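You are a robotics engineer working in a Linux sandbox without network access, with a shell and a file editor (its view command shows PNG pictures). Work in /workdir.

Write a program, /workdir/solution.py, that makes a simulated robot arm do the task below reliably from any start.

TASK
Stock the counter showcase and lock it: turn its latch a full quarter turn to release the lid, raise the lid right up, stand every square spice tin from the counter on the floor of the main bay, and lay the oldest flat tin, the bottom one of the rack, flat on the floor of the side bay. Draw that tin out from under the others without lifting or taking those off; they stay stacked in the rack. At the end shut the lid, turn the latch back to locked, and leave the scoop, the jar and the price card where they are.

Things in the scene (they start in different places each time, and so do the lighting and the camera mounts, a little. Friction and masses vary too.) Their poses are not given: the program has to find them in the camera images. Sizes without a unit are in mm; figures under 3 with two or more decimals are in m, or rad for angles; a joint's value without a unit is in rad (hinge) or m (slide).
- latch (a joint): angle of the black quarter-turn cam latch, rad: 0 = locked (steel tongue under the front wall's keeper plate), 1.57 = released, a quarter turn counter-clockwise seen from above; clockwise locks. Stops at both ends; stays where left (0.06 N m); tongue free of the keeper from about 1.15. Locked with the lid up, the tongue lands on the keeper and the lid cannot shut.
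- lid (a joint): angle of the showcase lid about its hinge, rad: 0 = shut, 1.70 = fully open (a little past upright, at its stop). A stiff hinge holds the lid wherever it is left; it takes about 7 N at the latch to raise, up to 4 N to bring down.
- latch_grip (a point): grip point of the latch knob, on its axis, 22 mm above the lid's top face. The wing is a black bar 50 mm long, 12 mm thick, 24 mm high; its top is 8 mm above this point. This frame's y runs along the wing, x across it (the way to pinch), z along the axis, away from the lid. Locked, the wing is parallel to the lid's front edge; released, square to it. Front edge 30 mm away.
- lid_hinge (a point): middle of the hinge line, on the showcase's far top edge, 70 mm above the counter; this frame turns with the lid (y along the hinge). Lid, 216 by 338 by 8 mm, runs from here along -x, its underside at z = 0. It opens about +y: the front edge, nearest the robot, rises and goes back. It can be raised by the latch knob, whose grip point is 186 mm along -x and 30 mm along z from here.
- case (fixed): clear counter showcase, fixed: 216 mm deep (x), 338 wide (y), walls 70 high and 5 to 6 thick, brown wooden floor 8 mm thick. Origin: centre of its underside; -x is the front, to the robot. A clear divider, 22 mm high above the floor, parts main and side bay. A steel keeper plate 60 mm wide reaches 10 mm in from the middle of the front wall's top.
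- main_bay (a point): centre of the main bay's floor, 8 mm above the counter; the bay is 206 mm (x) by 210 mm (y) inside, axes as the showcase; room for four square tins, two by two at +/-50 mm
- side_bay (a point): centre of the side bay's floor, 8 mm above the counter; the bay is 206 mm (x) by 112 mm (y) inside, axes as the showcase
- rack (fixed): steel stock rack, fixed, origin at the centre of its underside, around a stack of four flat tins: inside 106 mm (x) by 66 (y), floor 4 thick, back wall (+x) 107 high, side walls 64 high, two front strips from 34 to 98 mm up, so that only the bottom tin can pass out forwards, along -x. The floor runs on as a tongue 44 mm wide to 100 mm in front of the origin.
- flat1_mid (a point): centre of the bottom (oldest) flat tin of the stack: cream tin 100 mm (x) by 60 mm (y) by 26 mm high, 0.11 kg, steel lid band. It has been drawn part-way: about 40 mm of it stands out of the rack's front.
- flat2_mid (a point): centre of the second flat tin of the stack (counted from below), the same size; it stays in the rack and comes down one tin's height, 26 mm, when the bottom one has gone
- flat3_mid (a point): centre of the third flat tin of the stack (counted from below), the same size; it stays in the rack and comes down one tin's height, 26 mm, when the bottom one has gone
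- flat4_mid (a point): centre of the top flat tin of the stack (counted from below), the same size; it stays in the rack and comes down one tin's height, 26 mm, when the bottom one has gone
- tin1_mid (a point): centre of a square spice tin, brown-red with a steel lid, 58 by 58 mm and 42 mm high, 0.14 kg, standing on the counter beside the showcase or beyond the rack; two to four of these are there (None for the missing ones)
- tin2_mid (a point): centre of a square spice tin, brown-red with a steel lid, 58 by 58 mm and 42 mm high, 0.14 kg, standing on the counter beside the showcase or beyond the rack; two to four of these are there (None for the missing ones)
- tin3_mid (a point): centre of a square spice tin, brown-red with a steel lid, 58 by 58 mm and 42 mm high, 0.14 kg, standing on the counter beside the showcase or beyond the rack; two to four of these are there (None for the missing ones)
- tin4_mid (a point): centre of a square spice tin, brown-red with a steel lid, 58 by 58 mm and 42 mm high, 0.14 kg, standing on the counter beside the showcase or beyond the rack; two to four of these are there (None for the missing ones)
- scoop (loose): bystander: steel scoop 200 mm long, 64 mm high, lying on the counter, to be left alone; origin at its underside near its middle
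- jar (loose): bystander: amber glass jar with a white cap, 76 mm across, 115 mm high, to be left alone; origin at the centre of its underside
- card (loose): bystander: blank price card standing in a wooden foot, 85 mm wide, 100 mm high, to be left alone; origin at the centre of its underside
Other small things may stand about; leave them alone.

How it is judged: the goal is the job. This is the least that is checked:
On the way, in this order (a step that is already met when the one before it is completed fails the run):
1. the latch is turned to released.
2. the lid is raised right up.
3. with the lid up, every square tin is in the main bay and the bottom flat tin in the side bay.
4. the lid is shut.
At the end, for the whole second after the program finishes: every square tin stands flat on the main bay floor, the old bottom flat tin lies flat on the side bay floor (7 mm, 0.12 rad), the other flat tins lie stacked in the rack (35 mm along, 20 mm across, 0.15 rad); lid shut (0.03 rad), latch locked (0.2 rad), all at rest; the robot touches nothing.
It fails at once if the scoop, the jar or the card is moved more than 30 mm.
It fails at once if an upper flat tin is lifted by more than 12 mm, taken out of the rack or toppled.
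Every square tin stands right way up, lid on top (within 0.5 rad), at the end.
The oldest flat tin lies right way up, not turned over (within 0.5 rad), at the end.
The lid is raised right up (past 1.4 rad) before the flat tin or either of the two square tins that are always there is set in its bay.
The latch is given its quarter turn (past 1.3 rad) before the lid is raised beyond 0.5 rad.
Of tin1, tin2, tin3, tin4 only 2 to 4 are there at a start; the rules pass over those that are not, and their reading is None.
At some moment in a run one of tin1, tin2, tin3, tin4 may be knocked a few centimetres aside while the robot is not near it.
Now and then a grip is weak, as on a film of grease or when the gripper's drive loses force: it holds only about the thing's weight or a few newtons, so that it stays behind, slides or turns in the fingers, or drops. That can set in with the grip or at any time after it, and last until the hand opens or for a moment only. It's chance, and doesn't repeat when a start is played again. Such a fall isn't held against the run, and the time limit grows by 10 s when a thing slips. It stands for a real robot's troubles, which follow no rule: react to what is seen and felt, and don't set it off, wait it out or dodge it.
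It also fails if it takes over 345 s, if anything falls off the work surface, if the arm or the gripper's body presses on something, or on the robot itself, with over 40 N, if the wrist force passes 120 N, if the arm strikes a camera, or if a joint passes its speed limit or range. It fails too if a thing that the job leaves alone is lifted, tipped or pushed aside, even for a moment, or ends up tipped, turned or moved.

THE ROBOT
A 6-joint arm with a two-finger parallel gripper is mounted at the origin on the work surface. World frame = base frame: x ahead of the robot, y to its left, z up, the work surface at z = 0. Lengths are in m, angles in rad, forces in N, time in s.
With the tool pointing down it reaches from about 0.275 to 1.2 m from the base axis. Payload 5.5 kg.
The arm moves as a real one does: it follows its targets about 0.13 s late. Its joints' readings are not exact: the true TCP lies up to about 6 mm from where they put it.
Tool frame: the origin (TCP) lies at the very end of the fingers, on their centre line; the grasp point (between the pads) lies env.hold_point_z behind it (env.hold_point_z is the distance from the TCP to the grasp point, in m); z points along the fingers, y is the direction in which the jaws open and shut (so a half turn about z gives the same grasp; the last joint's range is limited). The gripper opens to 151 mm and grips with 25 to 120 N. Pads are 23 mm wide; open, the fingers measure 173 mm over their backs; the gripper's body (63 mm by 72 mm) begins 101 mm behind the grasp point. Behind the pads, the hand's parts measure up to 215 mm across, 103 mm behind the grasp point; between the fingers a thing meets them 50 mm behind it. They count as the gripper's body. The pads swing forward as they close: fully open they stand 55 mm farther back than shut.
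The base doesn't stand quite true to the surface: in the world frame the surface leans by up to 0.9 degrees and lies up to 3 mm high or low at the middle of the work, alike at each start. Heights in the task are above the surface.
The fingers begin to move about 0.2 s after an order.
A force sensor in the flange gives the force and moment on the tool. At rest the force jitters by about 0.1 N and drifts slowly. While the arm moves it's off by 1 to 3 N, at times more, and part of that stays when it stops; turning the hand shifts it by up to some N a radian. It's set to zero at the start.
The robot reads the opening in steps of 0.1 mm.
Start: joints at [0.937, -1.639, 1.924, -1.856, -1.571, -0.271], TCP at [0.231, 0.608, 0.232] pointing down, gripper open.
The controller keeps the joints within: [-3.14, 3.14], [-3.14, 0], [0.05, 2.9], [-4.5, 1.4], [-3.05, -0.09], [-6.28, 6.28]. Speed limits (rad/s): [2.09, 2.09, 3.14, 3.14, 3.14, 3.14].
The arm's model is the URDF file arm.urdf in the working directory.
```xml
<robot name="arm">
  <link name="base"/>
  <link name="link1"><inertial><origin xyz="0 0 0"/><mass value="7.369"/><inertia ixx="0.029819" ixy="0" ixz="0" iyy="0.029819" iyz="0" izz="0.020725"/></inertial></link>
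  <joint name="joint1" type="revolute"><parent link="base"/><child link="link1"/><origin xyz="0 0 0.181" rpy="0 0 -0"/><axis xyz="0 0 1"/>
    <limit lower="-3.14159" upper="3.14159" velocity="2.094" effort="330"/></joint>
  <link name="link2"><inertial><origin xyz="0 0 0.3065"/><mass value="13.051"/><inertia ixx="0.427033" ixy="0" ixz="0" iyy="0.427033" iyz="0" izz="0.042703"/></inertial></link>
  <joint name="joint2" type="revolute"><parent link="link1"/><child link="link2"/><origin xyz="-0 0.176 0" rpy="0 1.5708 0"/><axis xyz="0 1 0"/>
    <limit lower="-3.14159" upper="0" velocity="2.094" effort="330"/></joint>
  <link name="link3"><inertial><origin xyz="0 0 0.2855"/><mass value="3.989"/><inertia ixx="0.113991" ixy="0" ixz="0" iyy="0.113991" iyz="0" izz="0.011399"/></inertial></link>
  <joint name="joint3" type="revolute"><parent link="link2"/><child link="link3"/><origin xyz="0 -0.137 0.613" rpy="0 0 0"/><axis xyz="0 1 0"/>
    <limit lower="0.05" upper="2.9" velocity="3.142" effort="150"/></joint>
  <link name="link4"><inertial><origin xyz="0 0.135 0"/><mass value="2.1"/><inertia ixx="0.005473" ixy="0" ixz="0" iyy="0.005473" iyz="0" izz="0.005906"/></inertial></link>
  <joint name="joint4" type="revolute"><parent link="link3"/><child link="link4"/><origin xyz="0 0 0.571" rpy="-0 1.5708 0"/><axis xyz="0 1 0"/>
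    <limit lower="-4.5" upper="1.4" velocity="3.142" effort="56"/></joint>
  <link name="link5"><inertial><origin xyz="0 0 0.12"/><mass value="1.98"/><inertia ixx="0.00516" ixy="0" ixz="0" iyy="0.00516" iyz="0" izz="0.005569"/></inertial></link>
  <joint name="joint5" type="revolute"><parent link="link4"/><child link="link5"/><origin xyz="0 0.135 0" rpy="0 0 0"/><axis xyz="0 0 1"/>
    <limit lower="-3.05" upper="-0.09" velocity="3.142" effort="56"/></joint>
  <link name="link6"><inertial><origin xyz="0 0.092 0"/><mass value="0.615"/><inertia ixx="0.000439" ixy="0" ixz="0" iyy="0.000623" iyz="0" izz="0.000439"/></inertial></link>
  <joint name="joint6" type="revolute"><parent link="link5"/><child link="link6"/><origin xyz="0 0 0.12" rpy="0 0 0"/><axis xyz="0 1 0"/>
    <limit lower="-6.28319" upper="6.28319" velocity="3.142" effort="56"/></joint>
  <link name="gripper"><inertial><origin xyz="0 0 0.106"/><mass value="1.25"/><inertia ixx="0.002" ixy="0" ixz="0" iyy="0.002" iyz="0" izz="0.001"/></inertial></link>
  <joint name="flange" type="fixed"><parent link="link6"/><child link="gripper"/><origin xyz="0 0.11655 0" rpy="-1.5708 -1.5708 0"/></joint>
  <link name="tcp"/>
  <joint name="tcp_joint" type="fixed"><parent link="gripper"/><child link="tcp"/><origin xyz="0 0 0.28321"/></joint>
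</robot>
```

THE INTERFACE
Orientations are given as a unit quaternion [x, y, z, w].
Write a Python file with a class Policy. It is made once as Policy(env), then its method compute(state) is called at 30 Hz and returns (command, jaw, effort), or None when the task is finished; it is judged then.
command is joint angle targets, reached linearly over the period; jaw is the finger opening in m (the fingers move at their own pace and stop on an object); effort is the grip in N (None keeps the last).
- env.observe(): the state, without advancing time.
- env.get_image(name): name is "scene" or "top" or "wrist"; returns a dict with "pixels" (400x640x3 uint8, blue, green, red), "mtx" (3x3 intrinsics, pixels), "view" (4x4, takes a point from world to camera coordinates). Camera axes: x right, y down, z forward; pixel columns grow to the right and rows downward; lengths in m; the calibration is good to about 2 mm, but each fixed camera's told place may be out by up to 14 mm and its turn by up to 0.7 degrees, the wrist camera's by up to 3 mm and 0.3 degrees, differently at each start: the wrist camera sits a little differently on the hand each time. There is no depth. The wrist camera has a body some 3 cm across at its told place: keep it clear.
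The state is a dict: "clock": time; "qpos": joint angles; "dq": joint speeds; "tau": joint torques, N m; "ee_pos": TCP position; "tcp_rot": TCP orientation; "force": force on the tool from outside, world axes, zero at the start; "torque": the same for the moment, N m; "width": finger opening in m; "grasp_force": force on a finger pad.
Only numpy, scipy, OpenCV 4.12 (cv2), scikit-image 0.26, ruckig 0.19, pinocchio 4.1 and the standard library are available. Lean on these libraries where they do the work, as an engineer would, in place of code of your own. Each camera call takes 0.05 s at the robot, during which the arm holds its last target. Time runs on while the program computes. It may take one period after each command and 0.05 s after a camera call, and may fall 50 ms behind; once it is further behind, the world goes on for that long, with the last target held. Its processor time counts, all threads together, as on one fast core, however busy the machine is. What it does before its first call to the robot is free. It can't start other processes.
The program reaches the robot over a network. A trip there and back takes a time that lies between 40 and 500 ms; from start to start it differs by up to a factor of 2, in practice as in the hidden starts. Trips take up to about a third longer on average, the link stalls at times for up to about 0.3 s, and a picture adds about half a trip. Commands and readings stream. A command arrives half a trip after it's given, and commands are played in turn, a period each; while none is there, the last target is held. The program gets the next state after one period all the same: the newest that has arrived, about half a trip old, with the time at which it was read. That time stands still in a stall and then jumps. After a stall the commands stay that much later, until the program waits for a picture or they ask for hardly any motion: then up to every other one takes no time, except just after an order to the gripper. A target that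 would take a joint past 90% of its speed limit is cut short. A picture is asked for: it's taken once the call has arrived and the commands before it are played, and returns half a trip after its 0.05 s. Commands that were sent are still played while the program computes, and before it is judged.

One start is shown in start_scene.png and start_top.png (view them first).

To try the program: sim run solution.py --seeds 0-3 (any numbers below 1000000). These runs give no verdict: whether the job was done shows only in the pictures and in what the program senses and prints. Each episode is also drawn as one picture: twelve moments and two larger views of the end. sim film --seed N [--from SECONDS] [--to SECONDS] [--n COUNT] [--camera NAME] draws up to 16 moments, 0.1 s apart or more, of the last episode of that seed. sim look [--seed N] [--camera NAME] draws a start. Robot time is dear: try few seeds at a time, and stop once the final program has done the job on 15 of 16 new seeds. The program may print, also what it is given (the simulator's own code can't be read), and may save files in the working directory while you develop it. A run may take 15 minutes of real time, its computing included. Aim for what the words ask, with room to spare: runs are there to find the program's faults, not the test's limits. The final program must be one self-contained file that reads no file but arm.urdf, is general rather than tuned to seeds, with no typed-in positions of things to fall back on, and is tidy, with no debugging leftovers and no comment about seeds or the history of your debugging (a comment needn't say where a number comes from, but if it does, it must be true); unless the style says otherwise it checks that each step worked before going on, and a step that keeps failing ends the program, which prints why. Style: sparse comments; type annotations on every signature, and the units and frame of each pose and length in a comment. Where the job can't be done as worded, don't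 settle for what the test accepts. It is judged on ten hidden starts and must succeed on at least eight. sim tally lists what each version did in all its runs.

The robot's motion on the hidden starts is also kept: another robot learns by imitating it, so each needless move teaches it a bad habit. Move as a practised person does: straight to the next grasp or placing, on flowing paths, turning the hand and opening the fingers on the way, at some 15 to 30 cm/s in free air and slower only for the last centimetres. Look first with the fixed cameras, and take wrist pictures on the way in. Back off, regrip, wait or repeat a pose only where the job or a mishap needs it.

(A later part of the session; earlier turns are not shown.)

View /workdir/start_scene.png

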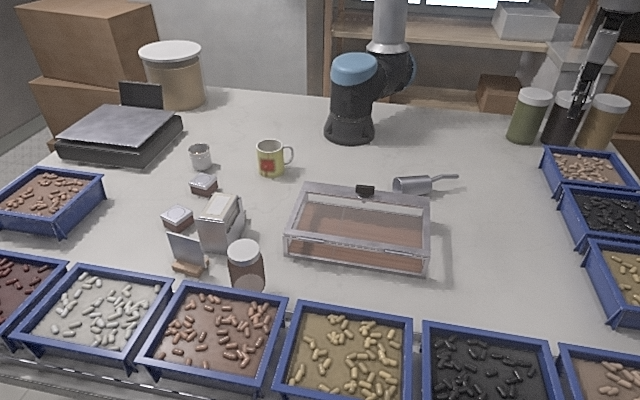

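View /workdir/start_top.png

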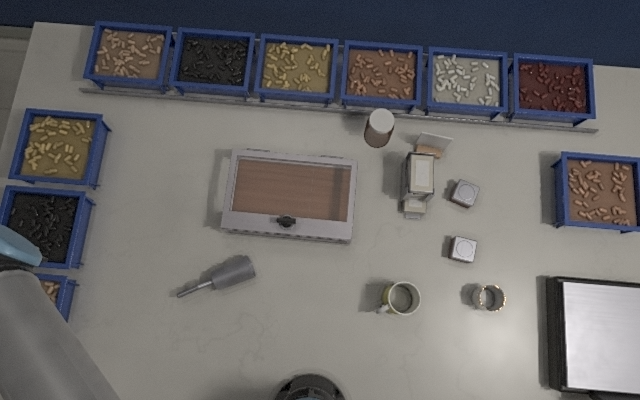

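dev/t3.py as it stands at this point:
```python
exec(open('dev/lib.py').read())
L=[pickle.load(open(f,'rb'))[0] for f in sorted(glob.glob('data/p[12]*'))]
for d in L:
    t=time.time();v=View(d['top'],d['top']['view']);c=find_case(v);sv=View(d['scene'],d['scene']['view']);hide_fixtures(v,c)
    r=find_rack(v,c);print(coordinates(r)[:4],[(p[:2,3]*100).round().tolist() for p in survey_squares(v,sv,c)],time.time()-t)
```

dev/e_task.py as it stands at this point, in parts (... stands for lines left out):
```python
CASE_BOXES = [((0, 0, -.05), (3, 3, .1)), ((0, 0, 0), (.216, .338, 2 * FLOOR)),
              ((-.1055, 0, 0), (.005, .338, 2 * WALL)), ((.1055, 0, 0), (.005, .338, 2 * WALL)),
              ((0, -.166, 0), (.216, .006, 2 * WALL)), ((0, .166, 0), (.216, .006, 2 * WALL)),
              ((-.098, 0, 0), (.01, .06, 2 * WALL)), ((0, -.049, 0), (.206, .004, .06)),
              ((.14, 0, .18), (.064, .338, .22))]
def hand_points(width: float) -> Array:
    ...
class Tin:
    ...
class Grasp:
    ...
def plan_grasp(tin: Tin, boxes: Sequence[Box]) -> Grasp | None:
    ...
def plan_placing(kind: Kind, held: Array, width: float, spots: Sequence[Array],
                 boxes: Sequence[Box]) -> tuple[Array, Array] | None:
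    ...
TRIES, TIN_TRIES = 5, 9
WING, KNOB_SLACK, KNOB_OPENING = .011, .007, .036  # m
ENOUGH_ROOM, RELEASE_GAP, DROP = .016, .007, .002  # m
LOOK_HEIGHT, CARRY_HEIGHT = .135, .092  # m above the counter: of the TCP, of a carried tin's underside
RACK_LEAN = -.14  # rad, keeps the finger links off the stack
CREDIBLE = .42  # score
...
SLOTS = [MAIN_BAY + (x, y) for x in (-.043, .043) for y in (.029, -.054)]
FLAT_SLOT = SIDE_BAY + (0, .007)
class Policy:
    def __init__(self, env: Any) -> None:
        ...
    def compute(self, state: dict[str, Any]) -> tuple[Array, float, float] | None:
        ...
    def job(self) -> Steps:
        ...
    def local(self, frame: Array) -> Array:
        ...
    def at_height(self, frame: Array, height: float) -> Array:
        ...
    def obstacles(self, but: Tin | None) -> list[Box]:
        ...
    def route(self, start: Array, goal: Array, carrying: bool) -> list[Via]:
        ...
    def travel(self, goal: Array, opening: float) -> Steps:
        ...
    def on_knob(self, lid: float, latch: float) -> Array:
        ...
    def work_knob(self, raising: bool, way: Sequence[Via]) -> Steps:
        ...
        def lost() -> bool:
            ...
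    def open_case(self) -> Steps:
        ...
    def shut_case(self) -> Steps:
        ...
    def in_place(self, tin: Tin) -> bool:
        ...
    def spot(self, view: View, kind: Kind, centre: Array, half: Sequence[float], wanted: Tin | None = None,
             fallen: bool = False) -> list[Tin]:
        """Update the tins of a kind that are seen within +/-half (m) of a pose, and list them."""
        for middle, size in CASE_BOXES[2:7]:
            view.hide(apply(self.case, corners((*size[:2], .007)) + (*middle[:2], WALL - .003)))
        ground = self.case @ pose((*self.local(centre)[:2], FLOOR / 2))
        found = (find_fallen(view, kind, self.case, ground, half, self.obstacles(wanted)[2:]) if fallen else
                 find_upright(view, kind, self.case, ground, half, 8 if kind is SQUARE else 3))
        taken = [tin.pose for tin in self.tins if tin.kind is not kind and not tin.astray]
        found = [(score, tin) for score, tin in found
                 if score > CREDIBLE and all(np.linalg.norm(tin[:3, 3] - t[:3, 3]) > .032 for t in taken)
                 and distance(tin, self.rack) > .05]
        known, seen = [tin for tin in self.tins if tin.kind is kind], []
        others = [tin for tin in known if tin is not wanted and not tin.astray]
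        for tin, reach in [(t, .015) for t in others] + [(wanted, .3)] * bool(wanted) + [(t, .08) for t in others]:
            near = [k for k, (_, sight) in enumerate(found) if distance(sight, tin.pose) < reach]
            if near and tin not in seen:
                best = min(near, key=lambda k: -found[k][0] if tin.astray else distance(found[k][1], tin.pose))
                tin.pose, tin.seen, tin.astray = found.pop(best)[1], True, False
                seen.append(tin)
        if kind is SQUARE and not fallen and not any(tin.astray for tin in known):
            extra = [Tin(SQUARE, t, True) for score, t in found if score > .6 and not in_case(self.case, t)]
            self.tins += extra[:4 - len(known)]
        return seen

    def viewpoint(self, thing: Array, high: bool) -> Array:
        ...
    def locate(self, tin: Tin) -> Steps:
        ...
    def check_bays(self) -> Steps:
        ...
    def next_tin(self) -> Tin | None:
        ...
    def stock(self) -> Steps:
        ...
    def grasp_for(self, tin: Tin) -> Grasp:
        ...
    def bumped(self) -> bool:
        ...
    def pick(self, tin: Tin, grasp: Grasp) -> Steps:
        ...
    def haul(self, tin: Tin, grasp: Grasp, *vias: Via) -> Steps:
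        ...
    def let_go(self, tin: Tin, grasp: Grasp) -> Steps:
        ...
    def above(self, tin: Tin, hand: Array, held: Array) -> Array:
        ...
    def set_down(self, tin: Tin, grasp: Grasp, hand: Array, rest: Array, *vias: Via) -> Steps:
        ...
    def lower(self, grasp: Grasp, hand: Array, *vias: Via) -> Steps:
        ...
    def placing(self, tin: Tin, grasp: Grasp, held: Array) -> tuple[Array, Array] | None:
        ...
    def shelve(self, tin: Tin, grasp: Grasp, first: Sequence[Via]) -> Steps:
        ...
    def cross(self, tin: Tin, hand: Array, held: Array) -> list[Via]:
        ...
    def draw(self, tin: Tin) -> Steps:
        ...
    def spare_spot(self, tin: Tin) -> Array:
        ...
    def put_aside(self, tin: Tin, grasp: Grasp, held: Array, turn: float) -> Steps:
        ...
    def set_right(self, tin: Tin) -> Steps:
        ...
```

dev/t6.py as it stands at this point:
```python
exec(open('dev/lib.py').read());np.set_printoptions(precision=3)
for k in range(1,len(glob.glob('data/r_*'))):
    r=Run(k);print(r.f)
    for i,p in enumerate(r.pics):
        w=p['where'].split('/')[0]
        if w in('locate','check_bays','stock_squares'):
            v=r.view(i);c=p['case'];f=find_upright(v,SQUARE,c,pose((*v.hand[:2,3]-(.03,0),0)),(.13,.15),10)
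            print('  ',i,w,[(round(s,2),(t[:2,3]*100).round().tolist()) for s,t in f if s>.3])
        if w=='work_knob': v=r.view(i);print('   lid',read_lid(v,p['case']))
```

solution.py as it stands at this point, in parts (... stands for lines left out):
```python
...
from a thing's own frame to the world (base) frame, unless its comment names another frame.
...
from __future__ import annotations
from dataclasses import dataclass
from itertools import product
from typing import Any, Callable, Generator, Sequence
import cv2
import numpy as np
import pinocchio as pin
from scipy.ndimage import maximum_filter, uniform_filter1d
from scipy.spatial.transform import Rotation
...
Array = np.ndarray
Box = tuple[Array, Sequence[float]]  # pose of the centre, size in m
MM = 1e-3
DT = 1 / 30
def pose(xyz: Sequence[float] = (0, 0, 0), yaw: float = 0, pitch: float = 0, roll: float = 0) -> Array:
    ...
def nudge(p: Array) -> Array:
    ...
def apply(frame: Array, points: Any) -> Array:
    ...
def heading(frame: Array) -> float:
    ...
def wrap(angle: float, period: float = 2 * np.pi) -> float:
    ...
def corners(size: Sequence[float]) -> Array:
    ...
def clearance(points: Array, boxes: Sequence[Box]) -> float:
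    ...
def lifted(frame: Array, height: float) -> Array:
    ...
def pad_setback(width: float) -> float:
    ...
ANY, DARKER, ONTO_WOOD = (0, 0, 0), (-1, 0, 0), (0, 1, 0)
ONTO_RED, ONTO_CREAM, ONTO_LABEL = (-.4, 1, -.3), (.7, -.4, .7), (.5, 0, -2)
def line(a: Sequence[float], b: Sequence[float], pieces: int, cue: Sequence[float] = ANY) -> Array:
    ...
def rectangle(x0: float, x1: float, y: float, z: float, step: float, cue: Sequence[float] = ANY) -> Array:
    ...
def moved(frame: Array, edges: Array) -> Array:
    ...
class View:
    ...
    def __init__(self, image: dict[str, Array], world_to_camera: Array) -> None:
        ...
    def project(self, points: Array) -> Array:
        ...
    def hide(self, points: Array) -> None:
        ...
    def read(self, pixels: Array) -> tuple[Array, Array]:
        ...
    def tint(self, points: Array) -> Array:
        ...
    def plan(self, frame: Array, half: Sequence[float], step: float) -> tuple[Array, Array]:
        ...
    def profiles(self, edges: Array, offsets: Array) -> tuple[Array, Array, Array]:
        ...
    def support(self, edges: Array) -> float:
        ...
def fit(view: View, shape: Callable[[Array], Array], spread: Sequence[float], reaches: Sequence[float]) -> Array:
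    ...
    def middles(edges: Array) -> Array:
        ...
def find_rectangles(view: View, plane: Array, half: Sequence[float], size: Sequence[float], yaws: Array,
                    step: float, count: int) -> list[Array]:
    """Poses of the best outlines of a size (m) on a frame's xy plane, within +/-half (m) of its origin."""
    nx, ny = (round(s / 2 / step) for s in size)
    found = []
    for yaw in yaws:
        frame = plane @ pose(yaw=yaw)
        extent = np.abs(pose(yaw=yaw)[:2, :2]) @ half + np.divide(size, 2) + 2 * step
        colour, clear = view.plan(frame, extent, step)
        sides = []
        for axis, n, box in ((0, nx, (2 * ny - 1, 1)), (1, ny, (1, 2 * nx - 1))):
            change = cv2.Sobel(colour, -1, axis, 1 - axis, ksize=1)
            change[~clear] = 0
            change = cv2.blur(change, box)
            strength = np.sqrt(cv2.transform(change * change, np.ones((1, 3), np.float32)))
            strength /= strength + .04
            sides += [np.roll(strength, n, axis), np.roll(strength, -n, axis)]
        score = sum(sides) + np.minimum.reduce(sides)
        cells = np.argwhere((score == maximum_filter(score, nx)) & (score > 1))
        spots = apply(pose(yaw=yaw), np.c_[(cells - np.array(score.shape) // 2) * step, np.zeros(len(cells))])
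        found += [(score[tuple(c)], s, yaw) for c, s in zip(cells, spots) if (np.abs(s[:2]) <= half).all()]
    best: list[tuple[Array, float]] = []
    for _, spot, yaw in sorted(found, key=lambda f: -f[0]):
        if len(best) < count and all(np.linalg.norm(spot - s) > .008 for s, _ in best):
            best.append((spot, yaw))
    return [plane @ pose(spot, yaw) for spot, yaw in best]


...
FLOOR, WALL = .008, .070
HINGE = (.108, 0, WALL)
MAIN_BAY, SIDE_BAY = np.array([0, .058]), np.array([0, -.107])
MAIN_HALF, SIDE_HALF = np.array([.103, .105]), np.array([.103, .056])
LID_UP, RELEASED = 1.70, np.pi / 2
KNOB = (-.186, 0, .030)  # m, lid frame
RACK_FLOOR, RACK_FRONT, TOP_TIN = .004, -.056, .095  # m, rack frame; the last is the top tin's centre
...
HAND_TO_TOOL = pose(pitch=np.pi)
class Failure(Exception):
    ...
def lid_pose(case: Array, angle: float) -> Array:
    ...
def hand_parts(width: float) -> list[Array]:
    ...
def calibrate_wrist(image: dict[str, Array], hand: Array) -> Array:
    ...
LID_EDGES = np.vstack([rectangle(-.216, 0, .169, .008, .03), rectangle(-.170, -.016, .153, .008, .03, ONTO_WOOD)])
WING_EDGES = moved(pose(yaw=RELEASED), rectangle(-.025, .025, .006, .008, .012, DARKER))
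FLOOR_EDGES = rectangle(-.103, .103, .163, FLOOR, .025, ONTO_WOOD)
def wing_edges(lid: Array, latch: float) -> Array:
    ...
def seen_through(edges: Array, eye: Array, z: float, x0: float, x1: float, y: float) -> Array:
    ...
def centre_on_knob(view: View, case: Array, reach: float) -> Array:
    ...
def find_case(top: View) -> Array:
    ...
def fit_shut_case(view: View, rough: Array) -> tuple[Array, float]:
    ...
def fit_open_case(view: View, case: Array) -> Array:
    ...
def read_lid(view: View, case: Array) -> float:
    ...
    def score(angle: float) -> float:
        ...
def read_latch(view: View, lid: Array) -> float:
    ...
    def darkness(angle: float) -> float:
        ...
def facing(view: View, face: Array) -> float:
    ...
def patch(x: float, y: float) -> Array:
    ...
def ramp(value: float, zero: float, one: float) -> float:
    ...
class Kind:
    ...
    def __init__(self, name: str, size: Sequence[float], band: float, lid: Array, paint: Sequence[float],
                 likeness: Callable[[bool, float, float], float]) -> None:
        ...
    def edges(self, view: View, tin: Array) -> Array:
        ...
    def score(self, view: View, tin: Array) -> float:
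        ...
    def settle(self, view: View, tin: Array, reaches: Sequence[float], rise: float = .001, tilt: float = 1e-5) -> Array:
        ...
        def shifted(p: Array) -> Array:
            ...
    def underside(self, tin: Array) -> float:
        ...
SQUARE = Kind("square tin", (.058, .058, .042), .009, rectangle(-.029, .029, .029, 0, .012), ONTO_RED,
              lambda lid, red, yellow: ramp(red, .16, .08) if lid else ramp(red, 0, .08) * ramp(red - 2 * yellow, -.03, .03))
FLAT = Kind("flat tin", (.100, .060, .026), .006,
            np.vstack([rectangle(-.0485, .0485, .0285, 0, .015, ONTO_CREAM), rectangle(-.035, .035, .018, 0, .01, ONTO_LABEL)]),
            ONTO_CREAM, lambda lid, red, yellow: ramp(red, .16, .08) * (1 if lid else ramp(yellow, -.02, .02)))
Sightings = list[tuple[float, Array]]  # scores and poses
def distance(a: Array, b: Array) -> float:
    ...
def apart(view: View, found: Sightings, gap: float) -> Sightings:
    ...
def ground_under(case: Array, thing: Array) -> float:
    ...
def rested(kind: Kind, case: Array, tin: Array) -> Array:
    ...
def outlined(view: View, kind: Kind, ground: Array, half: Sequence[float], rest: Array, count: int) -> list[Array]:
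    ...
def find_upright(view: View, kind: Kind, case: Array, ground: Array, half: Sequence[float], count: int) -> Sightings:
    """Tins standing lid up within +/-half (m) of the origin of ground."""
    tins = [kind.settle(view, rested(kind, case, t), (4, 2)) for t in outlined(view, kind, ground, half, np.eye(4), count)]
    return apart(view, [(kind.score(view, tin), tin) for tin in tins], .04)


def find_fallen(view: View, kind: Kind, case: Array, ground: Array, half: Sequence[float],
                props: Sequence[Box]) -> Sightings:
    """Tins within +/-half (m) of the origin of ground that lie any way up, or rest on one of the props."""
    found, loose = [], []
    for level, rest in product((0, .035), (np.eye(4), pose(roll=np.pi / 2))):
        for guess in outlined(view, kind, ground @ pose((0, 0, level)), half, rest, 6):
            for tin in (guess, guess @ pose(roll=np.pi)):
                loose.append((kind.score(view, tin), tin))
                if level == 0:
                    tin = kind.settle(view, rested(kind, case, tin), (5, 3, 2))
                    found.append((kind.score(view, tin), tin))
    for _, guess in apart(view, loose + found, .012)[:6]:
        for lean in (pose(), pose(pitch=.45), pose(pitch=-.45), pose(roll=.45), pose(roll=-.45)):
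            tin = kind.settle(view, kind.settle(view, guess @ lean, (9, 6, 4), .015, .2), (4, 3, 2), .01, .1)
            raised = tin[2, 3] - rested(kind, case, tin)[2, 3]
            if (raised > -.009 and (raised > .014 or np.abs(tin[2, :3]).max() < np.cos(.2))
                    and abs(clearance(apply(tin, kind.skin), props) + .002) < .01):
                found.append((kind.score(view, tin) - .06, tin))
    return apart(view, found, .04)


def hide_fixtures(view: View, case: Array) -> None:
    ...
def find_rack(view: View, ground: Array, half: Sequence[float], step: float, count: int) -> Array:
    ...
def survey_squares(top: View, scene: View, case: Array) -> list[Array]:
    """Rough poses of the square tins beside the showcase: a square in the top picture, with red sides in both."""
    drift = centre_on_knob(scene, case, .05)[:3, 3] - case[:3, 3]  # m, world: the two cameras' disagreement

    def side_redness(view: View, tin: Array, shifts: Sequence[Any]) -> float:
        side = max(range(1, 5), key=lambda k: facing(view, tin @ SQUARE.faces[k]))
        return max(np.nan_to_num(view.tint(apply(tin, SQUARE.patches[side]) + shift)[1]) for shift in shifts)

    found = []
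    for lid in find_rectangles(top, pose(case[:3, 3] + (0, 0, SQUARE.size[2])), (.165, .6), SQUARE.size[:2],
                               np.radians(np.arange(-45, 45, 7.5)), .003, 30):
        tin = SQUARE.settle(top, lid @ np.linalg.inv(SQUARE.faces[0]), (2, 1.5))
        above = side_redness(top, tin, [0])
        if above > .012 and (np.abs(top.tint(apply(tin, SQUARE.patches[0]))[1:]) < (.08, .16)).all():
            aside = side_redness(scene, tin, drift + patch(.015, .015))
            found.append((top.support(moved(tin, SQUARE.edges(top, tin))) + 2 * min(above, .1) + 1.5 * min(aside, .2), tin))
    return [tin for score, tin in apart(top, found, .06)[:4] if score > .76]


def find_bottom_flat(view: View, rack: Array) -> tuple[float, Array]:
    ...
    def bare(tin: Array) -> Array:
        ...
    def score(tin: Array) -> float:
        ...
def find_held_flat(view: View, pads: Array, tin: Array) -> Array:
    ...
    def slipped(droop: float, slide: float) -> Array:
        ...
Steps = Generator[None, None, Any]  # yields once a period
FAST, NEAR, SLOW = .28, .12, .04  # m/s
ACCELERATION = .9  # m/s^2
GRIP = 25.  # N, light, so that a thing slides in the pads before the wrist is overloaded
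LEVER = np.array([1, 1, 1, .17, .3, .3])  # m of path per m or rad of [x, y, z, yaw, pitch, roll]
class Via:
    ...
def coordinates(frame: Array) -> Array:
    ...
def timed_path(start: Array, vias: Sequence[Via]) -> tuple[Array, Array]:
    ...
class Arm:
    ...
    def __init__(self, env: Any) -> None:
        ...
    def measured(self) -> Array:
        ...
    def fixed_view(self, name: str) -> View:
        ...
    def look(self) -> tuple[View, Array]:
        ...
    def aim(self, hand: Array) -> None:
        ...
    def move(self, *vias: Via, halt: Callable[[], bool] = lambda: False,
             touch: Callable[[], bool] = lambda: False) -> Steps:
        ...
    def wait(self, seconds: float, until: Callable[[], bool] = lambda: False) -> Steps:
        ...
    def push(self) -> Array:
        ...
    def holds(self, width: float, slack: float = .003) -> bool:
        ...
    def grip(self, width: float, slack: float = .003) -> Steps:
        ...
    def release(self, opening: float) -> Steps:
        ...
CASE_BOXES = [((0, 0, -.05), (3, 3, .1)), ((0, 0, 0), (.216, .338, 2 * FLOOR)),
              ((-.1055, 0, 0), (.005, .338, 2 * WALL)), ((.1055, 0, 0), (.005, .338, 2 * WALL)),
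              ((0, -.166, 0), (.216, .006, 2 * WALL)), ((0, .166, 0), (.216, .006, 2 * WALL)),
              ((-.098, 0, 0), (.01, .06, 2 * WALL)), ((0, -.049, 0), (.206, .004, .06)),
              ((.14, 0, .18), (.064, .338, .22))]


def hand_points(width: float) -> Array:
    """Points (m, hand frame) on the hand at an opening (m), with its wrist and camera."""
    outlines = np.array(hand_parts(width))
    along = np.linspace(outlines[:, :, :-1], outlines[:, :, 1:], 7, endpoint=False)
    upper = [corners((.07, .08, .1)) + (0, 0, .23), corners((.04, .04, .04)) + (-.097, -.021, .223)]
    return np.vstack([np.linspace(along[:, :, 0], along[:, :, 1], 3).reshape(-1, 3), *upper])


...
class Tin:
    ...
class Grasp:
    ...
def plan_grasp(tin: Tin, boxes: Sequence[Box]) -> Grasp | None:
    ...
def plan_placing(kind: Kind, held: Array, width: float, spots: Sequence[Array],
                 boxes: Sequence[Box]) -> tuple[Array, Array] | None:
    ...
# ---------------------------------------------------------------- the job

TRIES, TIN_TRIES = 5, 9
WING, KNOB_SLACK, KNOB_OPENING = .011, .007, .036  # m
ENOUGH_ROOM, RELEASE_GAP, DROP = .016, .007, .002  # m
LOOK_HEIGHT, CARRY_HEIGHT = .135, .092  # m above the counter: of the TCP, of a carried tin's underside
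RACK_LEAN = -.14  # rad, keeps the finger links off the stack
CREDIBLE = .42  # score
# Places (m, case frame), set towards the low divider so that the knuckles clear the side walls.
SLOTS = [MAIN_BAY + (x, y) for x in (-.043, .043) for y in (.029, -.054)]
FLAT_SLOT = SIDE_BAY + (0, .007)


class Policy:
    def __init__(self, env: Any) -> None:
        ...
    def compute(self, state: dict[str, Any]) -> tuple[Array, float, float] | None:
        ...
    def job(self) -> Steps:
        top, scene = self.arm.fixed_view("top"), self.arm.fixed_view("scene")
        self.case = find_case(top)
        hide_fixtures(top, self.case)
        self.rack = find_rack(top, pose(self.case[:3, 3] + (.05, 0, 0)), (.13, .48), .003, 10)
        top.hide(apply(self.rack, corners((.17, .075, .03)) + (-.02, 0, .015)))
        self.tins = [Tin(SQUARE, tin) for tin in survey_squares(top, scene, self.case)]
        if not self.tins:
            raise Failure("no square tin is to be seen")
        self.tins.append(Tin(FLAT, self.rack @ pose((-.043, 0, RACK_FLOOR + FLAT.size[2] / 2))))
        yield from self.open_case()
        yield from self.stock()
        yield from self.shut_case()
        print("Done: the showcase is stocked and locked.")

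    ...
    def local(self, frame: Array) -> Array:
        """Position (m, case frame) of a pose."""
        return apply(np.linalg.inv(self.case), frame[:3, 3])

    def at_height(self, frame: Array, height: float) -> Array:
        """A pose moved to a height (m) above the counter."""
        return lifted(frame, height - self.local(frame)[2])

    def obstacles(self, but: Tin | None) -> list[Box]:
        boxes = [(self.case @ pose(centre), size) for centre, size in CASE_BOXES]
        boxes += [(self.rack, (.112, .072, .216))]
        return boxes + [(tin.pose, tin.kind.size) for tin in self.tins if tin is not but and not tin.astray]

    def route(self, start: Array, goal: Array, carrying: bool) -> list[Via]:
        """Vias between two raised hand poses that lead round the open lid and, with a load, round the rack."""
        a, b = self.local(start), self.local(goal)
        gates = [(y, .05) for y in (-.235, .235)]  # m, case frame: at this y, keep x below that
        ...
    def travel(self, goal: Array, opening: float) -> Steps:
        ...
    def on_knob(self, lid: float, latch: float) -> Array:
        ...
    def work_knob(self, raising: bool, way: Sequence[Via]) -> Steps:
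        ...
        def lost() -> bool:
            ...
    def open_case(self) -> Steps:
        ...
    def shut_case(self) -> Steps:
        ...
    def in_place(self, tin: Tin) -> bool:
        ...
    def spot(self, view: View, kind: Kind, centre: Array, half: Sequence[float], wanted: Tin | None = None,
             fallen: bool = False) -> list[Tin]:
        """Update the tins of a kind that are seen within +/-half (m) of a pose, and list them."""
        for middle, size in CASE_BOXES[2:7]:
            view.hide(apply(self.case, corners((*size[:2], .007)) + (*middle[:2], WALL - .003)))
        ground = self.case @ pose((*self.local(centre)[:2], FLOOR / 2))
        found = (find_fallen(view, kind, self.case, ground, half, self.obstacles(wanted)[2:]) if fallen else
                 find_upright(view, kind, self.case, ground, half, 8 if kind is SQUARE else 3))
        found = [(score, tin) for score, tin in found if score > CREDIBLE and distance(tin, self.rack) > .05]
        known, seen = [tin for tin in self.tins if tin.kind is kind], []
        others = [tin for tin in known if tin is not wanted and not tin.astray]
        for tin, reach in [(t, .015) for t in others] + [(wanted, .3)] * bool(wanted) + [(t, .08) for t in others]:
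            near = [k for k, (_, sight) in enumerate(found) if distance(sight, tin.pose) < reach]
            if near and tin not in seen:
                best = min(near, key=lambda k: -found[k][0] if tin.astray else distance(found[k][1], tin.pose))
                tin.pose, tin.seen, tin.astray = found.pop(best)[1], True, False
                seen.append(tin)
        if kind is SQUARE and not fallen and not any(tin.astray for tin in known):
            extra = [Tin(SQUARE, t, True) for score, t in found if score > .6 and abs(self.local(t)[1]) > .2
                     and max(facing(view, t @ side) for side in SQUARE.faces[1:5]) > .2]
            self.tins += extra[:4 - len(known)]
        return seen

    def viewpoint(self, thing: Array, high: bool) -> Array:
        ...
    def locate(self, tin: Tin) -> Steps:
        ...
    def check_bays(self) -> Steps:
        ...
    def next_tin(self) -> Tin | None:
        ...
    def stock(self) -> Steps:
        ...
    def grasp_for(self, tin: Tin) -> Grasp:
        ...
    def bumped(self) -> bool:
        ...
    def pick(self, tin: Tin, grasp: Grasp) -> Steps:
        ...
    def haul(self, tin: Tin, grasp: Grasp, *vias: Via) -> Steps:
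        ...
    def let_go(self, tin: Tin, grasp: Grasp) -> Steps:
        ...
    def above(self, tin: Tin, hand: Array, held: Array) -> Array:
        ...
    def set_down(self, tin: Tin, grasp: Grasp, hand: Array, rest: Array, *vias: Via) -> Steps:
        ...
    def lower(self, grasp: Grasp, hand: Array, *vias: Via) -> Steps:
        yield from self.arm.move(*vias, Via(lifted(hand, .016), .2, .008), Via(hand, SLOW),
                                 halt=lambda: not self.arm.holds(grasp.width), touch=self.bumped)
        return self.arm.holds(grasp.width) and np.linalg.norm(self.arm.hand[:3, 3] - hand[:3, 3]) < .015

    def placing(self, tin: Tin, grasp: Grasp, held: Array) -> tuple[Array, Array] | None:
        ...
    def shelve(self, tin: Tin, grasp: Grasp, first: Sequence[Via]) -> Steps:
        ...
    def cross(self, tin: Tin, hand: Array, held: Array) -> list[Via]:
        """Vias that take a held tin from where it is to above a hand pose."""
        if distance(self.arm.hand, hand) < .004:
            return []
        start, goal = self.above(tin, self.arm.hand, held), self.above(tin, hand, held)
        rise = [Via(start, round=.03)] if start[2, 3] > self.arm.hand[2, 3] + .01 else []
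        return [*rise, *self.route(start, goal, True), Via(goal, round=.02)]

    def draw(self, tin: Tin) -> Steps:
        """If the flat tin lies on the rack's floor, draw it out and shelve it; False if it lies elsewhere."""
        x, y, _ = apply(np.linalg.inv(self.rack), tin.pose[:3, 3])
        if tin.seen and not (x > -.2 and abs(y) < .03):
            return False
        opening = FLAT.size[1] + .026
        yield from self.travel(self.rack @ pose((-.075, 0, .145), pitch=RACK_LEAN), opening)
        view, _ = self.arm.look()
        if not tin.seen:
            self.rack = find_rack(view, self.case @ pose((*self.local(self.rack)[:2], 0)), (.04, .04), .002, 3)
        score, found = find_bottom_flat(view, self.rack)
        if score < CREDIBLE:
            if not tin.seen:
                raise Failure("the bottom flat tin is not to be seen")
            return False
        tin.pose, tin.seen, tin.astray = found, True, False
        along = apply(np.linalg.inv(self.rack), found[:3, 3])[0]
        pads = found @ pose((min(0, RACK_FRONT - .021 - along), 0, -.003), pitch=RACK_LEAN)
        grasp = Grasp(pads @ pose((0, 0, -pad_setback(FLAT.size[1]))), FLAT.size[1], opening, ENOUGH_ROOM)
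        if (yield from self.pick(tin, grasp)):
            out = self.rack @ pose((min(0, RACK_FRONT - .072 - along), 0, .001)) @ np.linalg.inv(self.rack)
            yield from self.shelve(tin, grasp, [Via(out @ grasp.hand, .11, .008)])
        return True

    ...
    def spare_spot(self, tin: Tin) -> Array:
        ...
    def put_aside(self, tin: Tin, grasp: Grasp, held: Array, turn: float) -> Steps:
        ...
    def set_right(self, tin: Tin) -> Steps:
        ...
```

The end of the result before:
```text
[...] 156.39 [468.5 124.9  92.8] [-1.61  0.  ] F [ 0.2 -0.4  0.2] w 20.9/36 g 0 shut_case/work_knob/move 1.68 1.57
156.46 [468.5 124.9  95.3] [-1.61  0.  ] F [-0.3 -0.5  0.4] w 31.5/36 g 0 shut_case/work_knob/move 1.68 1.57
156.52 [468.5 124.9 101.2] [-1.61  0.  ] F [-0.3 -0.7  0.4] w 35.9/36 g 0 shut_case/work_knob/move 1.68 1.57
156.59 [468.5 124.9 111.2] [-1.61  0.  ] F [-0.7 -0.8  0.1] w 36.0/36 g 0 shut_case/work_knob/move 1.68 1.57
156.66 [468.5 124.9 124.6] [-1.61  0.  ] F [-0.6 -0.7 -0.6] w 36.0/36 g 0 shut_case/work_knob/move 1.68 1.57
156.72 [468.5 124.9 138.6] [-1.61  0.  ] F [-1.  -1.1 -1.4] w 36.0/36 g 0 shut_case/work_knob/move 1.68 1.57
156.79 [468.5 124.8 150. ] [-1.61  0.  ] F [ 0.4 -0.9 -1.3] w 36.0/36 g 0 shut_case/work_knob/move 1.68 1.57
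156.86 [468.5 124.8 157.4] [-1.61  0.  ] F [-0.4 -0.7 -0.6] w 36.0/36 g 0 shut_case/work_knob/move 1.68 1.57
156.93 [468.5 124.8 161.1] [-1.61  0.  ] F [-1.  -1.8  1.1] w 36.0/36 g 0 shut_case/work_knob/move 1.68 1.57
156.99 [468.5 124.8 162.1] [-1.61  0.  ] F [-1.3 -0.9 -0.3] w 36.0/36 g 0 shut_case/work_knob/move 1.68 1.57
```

```bash
cd /workdir; python3 -c "
exec(open('dev/lib.py').read());r=Run('645.048');v=r.view(5);c=r.pics[5]['case'];print(coordinates(v.hand))
O=[]
for t in outlined(v,SQUARE,pose((.46,.41,0)),(.1,.1),np.eye(4),4):
    t=SQUARE.settle(v,rested(SQUARE,c,t),(4,2));print(coordinates(t),SQUARE.score(v,t),[(round(facing(v,t@f),2),v.tint(apply(t,p)).round(2)) for f,p in zip(SQUARE.faces,SQUARE.patches) if facing(v,t@f)>0])
    O.append(draw(r.pics[5],v,moved(t,SQUARE.edges(v,t)),4)[450:1000,1000:1700])
sheet(O[:2])"
```

View /workdir/m.png

```text
[ 0.4313  0.4229  0.1431 -0.3973  0.0037  0.0064]
[ 0.4531  0.413   0.0278 -0.3938 -0.      0.    ] 0.7475709957420046 [(0.93, array([ 0.37, -0.01, -0.01], dtype=float32)), (0.26, array([0.34, 0.09, 0.01], dtype=float32))]
[ 0.4619  0.4093  0.0278 -0.4288  0.      0.    ] 0.3375431048090369 [(0.92, array([ 0.37, -0.01, -0.01], dtype=float32)), (0.28, array([ 0.43, -0.01, -0.01], dtype=float32))]
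[ 0.5406  0.4096  0.0283 -0.2093 -0.      0.    ] 0.2845695192186718 [(0.84, array([ 0.35, -0.01, -0.01], dtype=float32)), (0.46, array([0.46, 0.01, 0.  ], dtype=float32))]
[ 0.5171  0.4093  0.0279  0.0488 -0.      0.    ] 0.23121328787385598 [(0.86, array([0.38, 0.01, 0.  ], dtype=float32)), (0.03, array([ 0.48,  0.  , -0.  ], dtype=float32)), (0.4, array([ 0.36, -0.01, -0.02], dtype=float32))]
```

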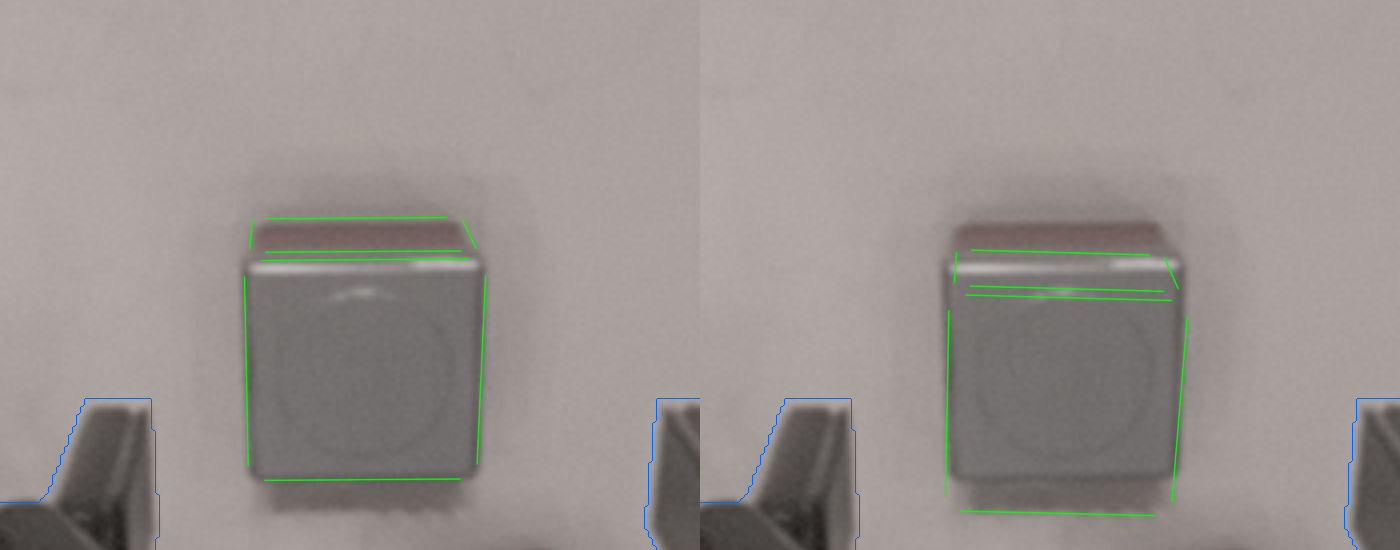

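```bash
cd /workdir; python3 - <<'E'
exec(open('dev/ed.py').read())
ed('b_vision','maximum_filter(score, nx)','maximum_filter(score, 5)','''    best: list[tuple[Array, float]] = []
    for _, spot, yaw in sorted(found, key=lambda f: -f[0]):
        if len(best) < count and all(np.linalg.norm(spot - s) > .008 for s, _ in best):
            best.append((spot, yaw))
    return [plane @ pose(spot, yaw) for spot, yaw in best]''','''    best: list[Array] = []
    for _, spot, yaw in sorted(found, key=lambda f: -f[0]):
        if len(best) == count:
            break
        if not best or np.linalg.norm(np.array(best)[:, :3, 3] - spot, axis=1).min() > .006:
            best.append(pose(spot, yaw))
    return [plane @ frame for frame in best]''')
ed('c_things','''    tins = [kind.settle(view, rested(kind, case, t), (4, 2)) for t in outlined(view, kind, ground, half, np.eye(4), count)]
''','''    guesses = [rested(kind, case, tin) for tin in outlined(view, kind, ground, half, np.eye(4), 4 * count)]
    tins = [kind.settle(view, tin, (4, 2)) for tin in sorted(guesses, key=lambda t: -kind.score(view, t))[:count]]
''','half, rest, 6)','half, rest, 14)',"7.5)), .003, 30)","7.5)), .003, 60)")
ed('e_task','''        found = [(score, tin) for score, tin in found
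                 if score > CREDIBLE and all(np.linalg.norm(tin[:3, 3] - t[:3, 3]) > .032 for t in taken)
                 and distance(tin, self.rack) > .05]
        known, seen = [tin for tin in self.tins if tin.kind is kind], []
        others = [tin for tin in known if tin is not wanted and not tin.astray]
        for tin, reach in [(t, .015) for t in others] + [(wanted, .3)] * bool(wanted) + [(t, .08) for t in others]:
            near = [k for k, (_, sight) in enumerate(found) if distance(sight, tin.pose) < reach]
            if near and tin not in seen:
                best = min(near, key=lambda k: -found[k][0] if tin.astray else distance(found[k][1], tin.pose))
''','''        found = [(score, tin) for score, tin in found if clearance(apply(tin, kind.skin * .7), solid) > 0]
        known, seen = [tin for tin in self.tins if tin.kind is kind], []
        others = [tin for tin in known if tin is not wanted and not tin.astray]
        claims = ([(tin, .015, CREDIBLE - .12) for tin in others] + [(wanted, .5, CREDIBLE)] * bool(wanted)
                  + [(tin, .08, CREDIBLE) for tin in others])
        for tin, reach, least in claims:
            near = [k for k, (score, sight) in enumerate(found) if score > least and distance(sight, tin.pose) < reach]
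            if near and tin not in seen:
                best = max(near, key=lambda k: found[k][0] - (.3 if tin.astray else 4) * distance(found[k][1], tin.pose))
''','''        taken = [tin.pose for tin in self.tins if tin.kind is not kind and not tin.astray]
''','''        solid = self.fixtures()[2:] + [(t.pose, t.kind.size) for t in self.tins if t.kind is not kind and not t.astray]
''','''    def obstacles(self, but: Tin | None) -> list[Box]:
        boxes = [(self.case @ pose(centre), size) for centre, size in CASE_BOXES]
        boxes += [(self.rack, (.112, .072, .216))]
        return boxes + [''','''    def fixtures(self) -> list[Box]:
        return [(self.case @ pose(centre), size) for centre, size in CASE_BOXES] + [(self.rack, RACK_BOX)]

    def obstacles(self, but: Tin | None) -> list[Box]:
        return self.fixtures() + [''','''

def hand_points''','''
RACK_BOX = (.112, .072, .216)  # m, about the rack's origin


def hand_points''','CREDIBLE = .42','CREDIBLE = .52','if score < CREDIBLE:\n            if not','if score < CREDIBLE - .1:\n            if not',
'''        yield from self.arm.move(*vias, Via(lifted(hand, .016), .2, .008), Via(hand, SLOW),
                                 halt=lambda: not self.arm.holds(grasp.width), touch=self.bumped)
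''','''        settled = self.arm.state["clock"] + .4  # s; closing the fingers jolts the force reading
        yield from self.arm.move(*vias, Via(lifted(hand, .016), .2, .008), Via(hand, SLOW),
                                 halt=lambda: not self.arm.holds(grasp.width),
                                 touch=lambda: self.arm.state["clock"] > settled and self.bumped())
''','''        if distance(self.arm.hand, hand) < .004:''','''        if distance(self.arm.hand, hand) < .006 and self.arm.hand[2, 3] > hand[2, 3] + .05:''',
'(.13, .48), .003, 10)','(.13, .48), .003, 20)','(.04, .04), .002, 3)','(.04, .04), .002, 6)')
E
cat > dev/t6.py <<'E'
exec(open('dev/lib.py').read());np.set_printoptions(precision=3)
for k in range(int(sys.argv[1]),len(glob.glob('data/r_*'))):
    r=Run(k);out=[]
    for i,p in enumerate(r.pics):
        w=p['where'].split('/')[0]
        if w in('locate','check_bays','stock_squares'):
            v=r.view(i);c=p['case'];P=Policy.__new__(Policy);P.case=c;P.rack=p['rack'];P.tins=[]
            hi=w=='locate' and v.hand[2,3]>.16;t0=time.time()
            g=pose((*v.hand[:2,3],c[2,3]))
            f=find_fallen(v,SQUARE,c,g,(.12,.19),P.fixtures()[2:]) if hi else find_upright(v,SQUARE,c,g@pose((.02 if w=='locate' else -.04,.05*(w!='locate'),0)),(.1,.1),8)
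            f=[(s,t) for s,t in f if s>.38 and clearance(apply(t,SQUARE.skin*.7),P.fixtures()[2:])>0]
            out.append(f"{i}{'H' if hi else ''}:"+','.join('%.2f(%d %d %d|%.1f)'%(s,*(t[:3,3]*100).round(),t[2,2]) for s,t in f))
    print(r.f[-11:-4],'  '.join(out))
E
python3 dev/t6.py 1; cat > dev/t3.py <<'E'
exec(open('dev/lib.py').read())
L=[pickle.load(open(f,'rb'))[0] for f in sorted(glob.glob('data/p[12]*'))]
for d in L:
    t=time.time();v=View(d['top'],d['top']['view']);c=find_case(v);sv=View(d['scene'],d['scene']['view']);hide_fixtures(v,c)
    r=find_rack(v,pose(c[:3,3]+(.05,0,0)),(.13,.48),.003,20);v.hide(apply(r, corners((.17, .075, .03)) + (-.02, 0, .015)))
    print(coordinates(r)[:4],[(p[:2,3]*100).round().tolist() for p in survey_squares(v,sv,c)],round(time.time()-t,2))
E
python3 dev/t3.py
```

```text
150.198 5:0.74(58 42 2|1.0)  6:  7:0.75(46 -38 2|1.0)  8:0.75(59 18 3|1.0),0.40(61 10 3|1.0)  9:0.70(60 -37 2|1.0)  10:0.40(54 19 3|1.0)
611.037 5:0.79(46 42 2|1.0)  7:0.75(46 -37 2|1.0)  11:0.90(48 10 3|1.0),0.86(48 19 3|1.0)
645.048 5:0.75(45 41 3|1.0)  7:0.77(56 40 3|1.0)  9:0.64(46 -37 2|1.0)  11:0.74(58 -36 2|1.0)  16:0.88(49 13 3|1.0),0.77(54 26 3|1.0),0.74(48 21 3|1.0),0.67(58 13 3|1.0)
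647.040 5:0.78(57 41 3|1.0)  7:0.77(45 -38 2|1.0)  9:  10H:  11H:  12H:  13H:  14H:  15H:  16H:  17H:  18H:
675.879 5:0.72(46 42 2|1.0)  7:0.71(58 41 2|1.0)  9:0.74(45 -36 2|1.0)  11:0.74(58 -39 2|1.0)  15:0.90(49 11 3|1.0),0.78(49 19 3|1.0),0.65(57 11 3|1.0),0.54(58 19 3|1.0)
936.692 5:0.76(57 41 3|1.0)  6H:0.57(58 41 3|-1.0)  7H:  8H:0.69(57 41 3|-1.0)  9H:0.88(57 41 3|-1.0)  10H:0.73(57 41 3|0.0)  11H:0.74(58 41 3|1.0)  13:0.77(45 -38 2|1.0)  14H:0.78(48 -9 2|1.0)  16:0.74(59 -39 2|1.0)  17H:0.81(51 12 3|1.0),0.64(58 -1 4|0.0)  18H:0.72(57 41 3|0.0),0.43(49 22 5|1.0)  19H:0.71(57 50 3|0.0)  20H:0.67(58 50 3|1.0)  24H:0.83(51 12 3|1.0)  26:0.89(51 12 3|1.0),0.78(52 20 3|1.0),0.67(60 19 3|1.0)
001.796 5:0.74(45 40 2|1.0)  6H:0.66(52 38 2|-1.0),0.46(58 40 2|1.0)  7H:0.73(53 38 2|-1.0),0.71(58 40 2|1.0),0.45(54 33 6|0.9)  8H:0.88(53 38 2|-1.0),0.74(58 40 2|1.0)  9H:0.91(50 51 2|-1.0)  10H:0.82(51 51 3|0.0)  11H:0.69(52 52 2|1.0)  13:0.67(58 40 2|1.0)  15:0.70(46 -36 2|1.0)  16H:0.60(49 -8 2|1.0)  17H:0.68(51 -12 2|1.0)  18H:0.89(50 13 3|1.0),0.65(55 1 4|-0.0)  19H:0.90(55 42 3|-0.0),0.53(48 23 7|0.9)  20H:0.81(55 42 3|0.0),0.41(50 24 7|1.0)  21H:0.75(56 43 2|1.0),0.46(48 23 7|0.9)  23:0.73(60 -40 2|1.0)  27H:0.88(50 13 3|1.0)  28H:0.55(57 24 8|0.9),0.46(48 23 6|1.0)  29H:0.51(57 24 8|0.9),0.44(50 26 4|-0.0)  30H:0.48(48 22 5|1.0)  32:0.89(50 13 3|1.0),0.83(51 21 3|1.0),0.76(59 13 3|1.0),0.70(59 21 3|1.0)
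[ 0.6199 -0.2164 -0.0002  0.0226] [[58.0, 41.0], [59.0, -37.0], [45.0, -38.0]] 0.43
[ 0.6197 -0.2187 -0.0001 -0.1252] [[59.0, 41.0], [47.0, 42.0], [46.0, -36.0], [59.0, -39.0]] 0.44
[ 0.5905 -0.2238 -0.     -0.0592] [[57.0, 40.0], [56.0, -38.0], [44.0, -37.0]] 0.44
[ 0.5848 -0.2081 -0.0003 -0.0188] [[56.0, -34.0], [45.0, -35.0], [44.0, 43.0], [55.0, 42.0]] 0.46
[ 0.5914 -0.2353 -0.0001 -0.0798] [[46.0, -38.0], [45.0, 41.0]] 0.41
[ 0.5823 -0.2293 -0.0003 -0.1732] [[45.0, 40.0], [45.0, -36.0], [59.0, -39.0], [58.0, 39.0]] 0.41
[ 0.5958 -0.2176 -0.0003  0.0491] [[59.0, -38.0], [43.0, 39.0], [44.0, -38.0]] 0.42
[ 0.6158 -0.239  -0.0001 -0.0507] [[57.0, 40.0], [44.0, 39.0], [59.0, -39.0], [43.0, -39.0]] 0.42
[ 0.6177 -0.2272 -0.0002 -0.056 ] [[44.0, 41.0], [58.0, 39.0]] 0.4
[ 0.6224 -0.2097 -0.0002  0.0962] [[46.0, 42.0], [61.0, -39.0], [58.0, 42.0]] 0.42
[ 0.5994 -0.2314 -0.0002  0.0917] [[58.0, -37.0], [56.0, 39.0]] 0.39
[ 0.5753 -0.2144 -0.0001 -0.0701] [[58.0, -39.0], [56.0, 39.0], [43.0, -37.0]] 0.4
[ 0.5947 -0.2242 -0.0001 -0.0831] [[58.0, -38.0], [43.0, -35.0], [56.0, 42.0], [46.0, 40.0]] 0.42
```

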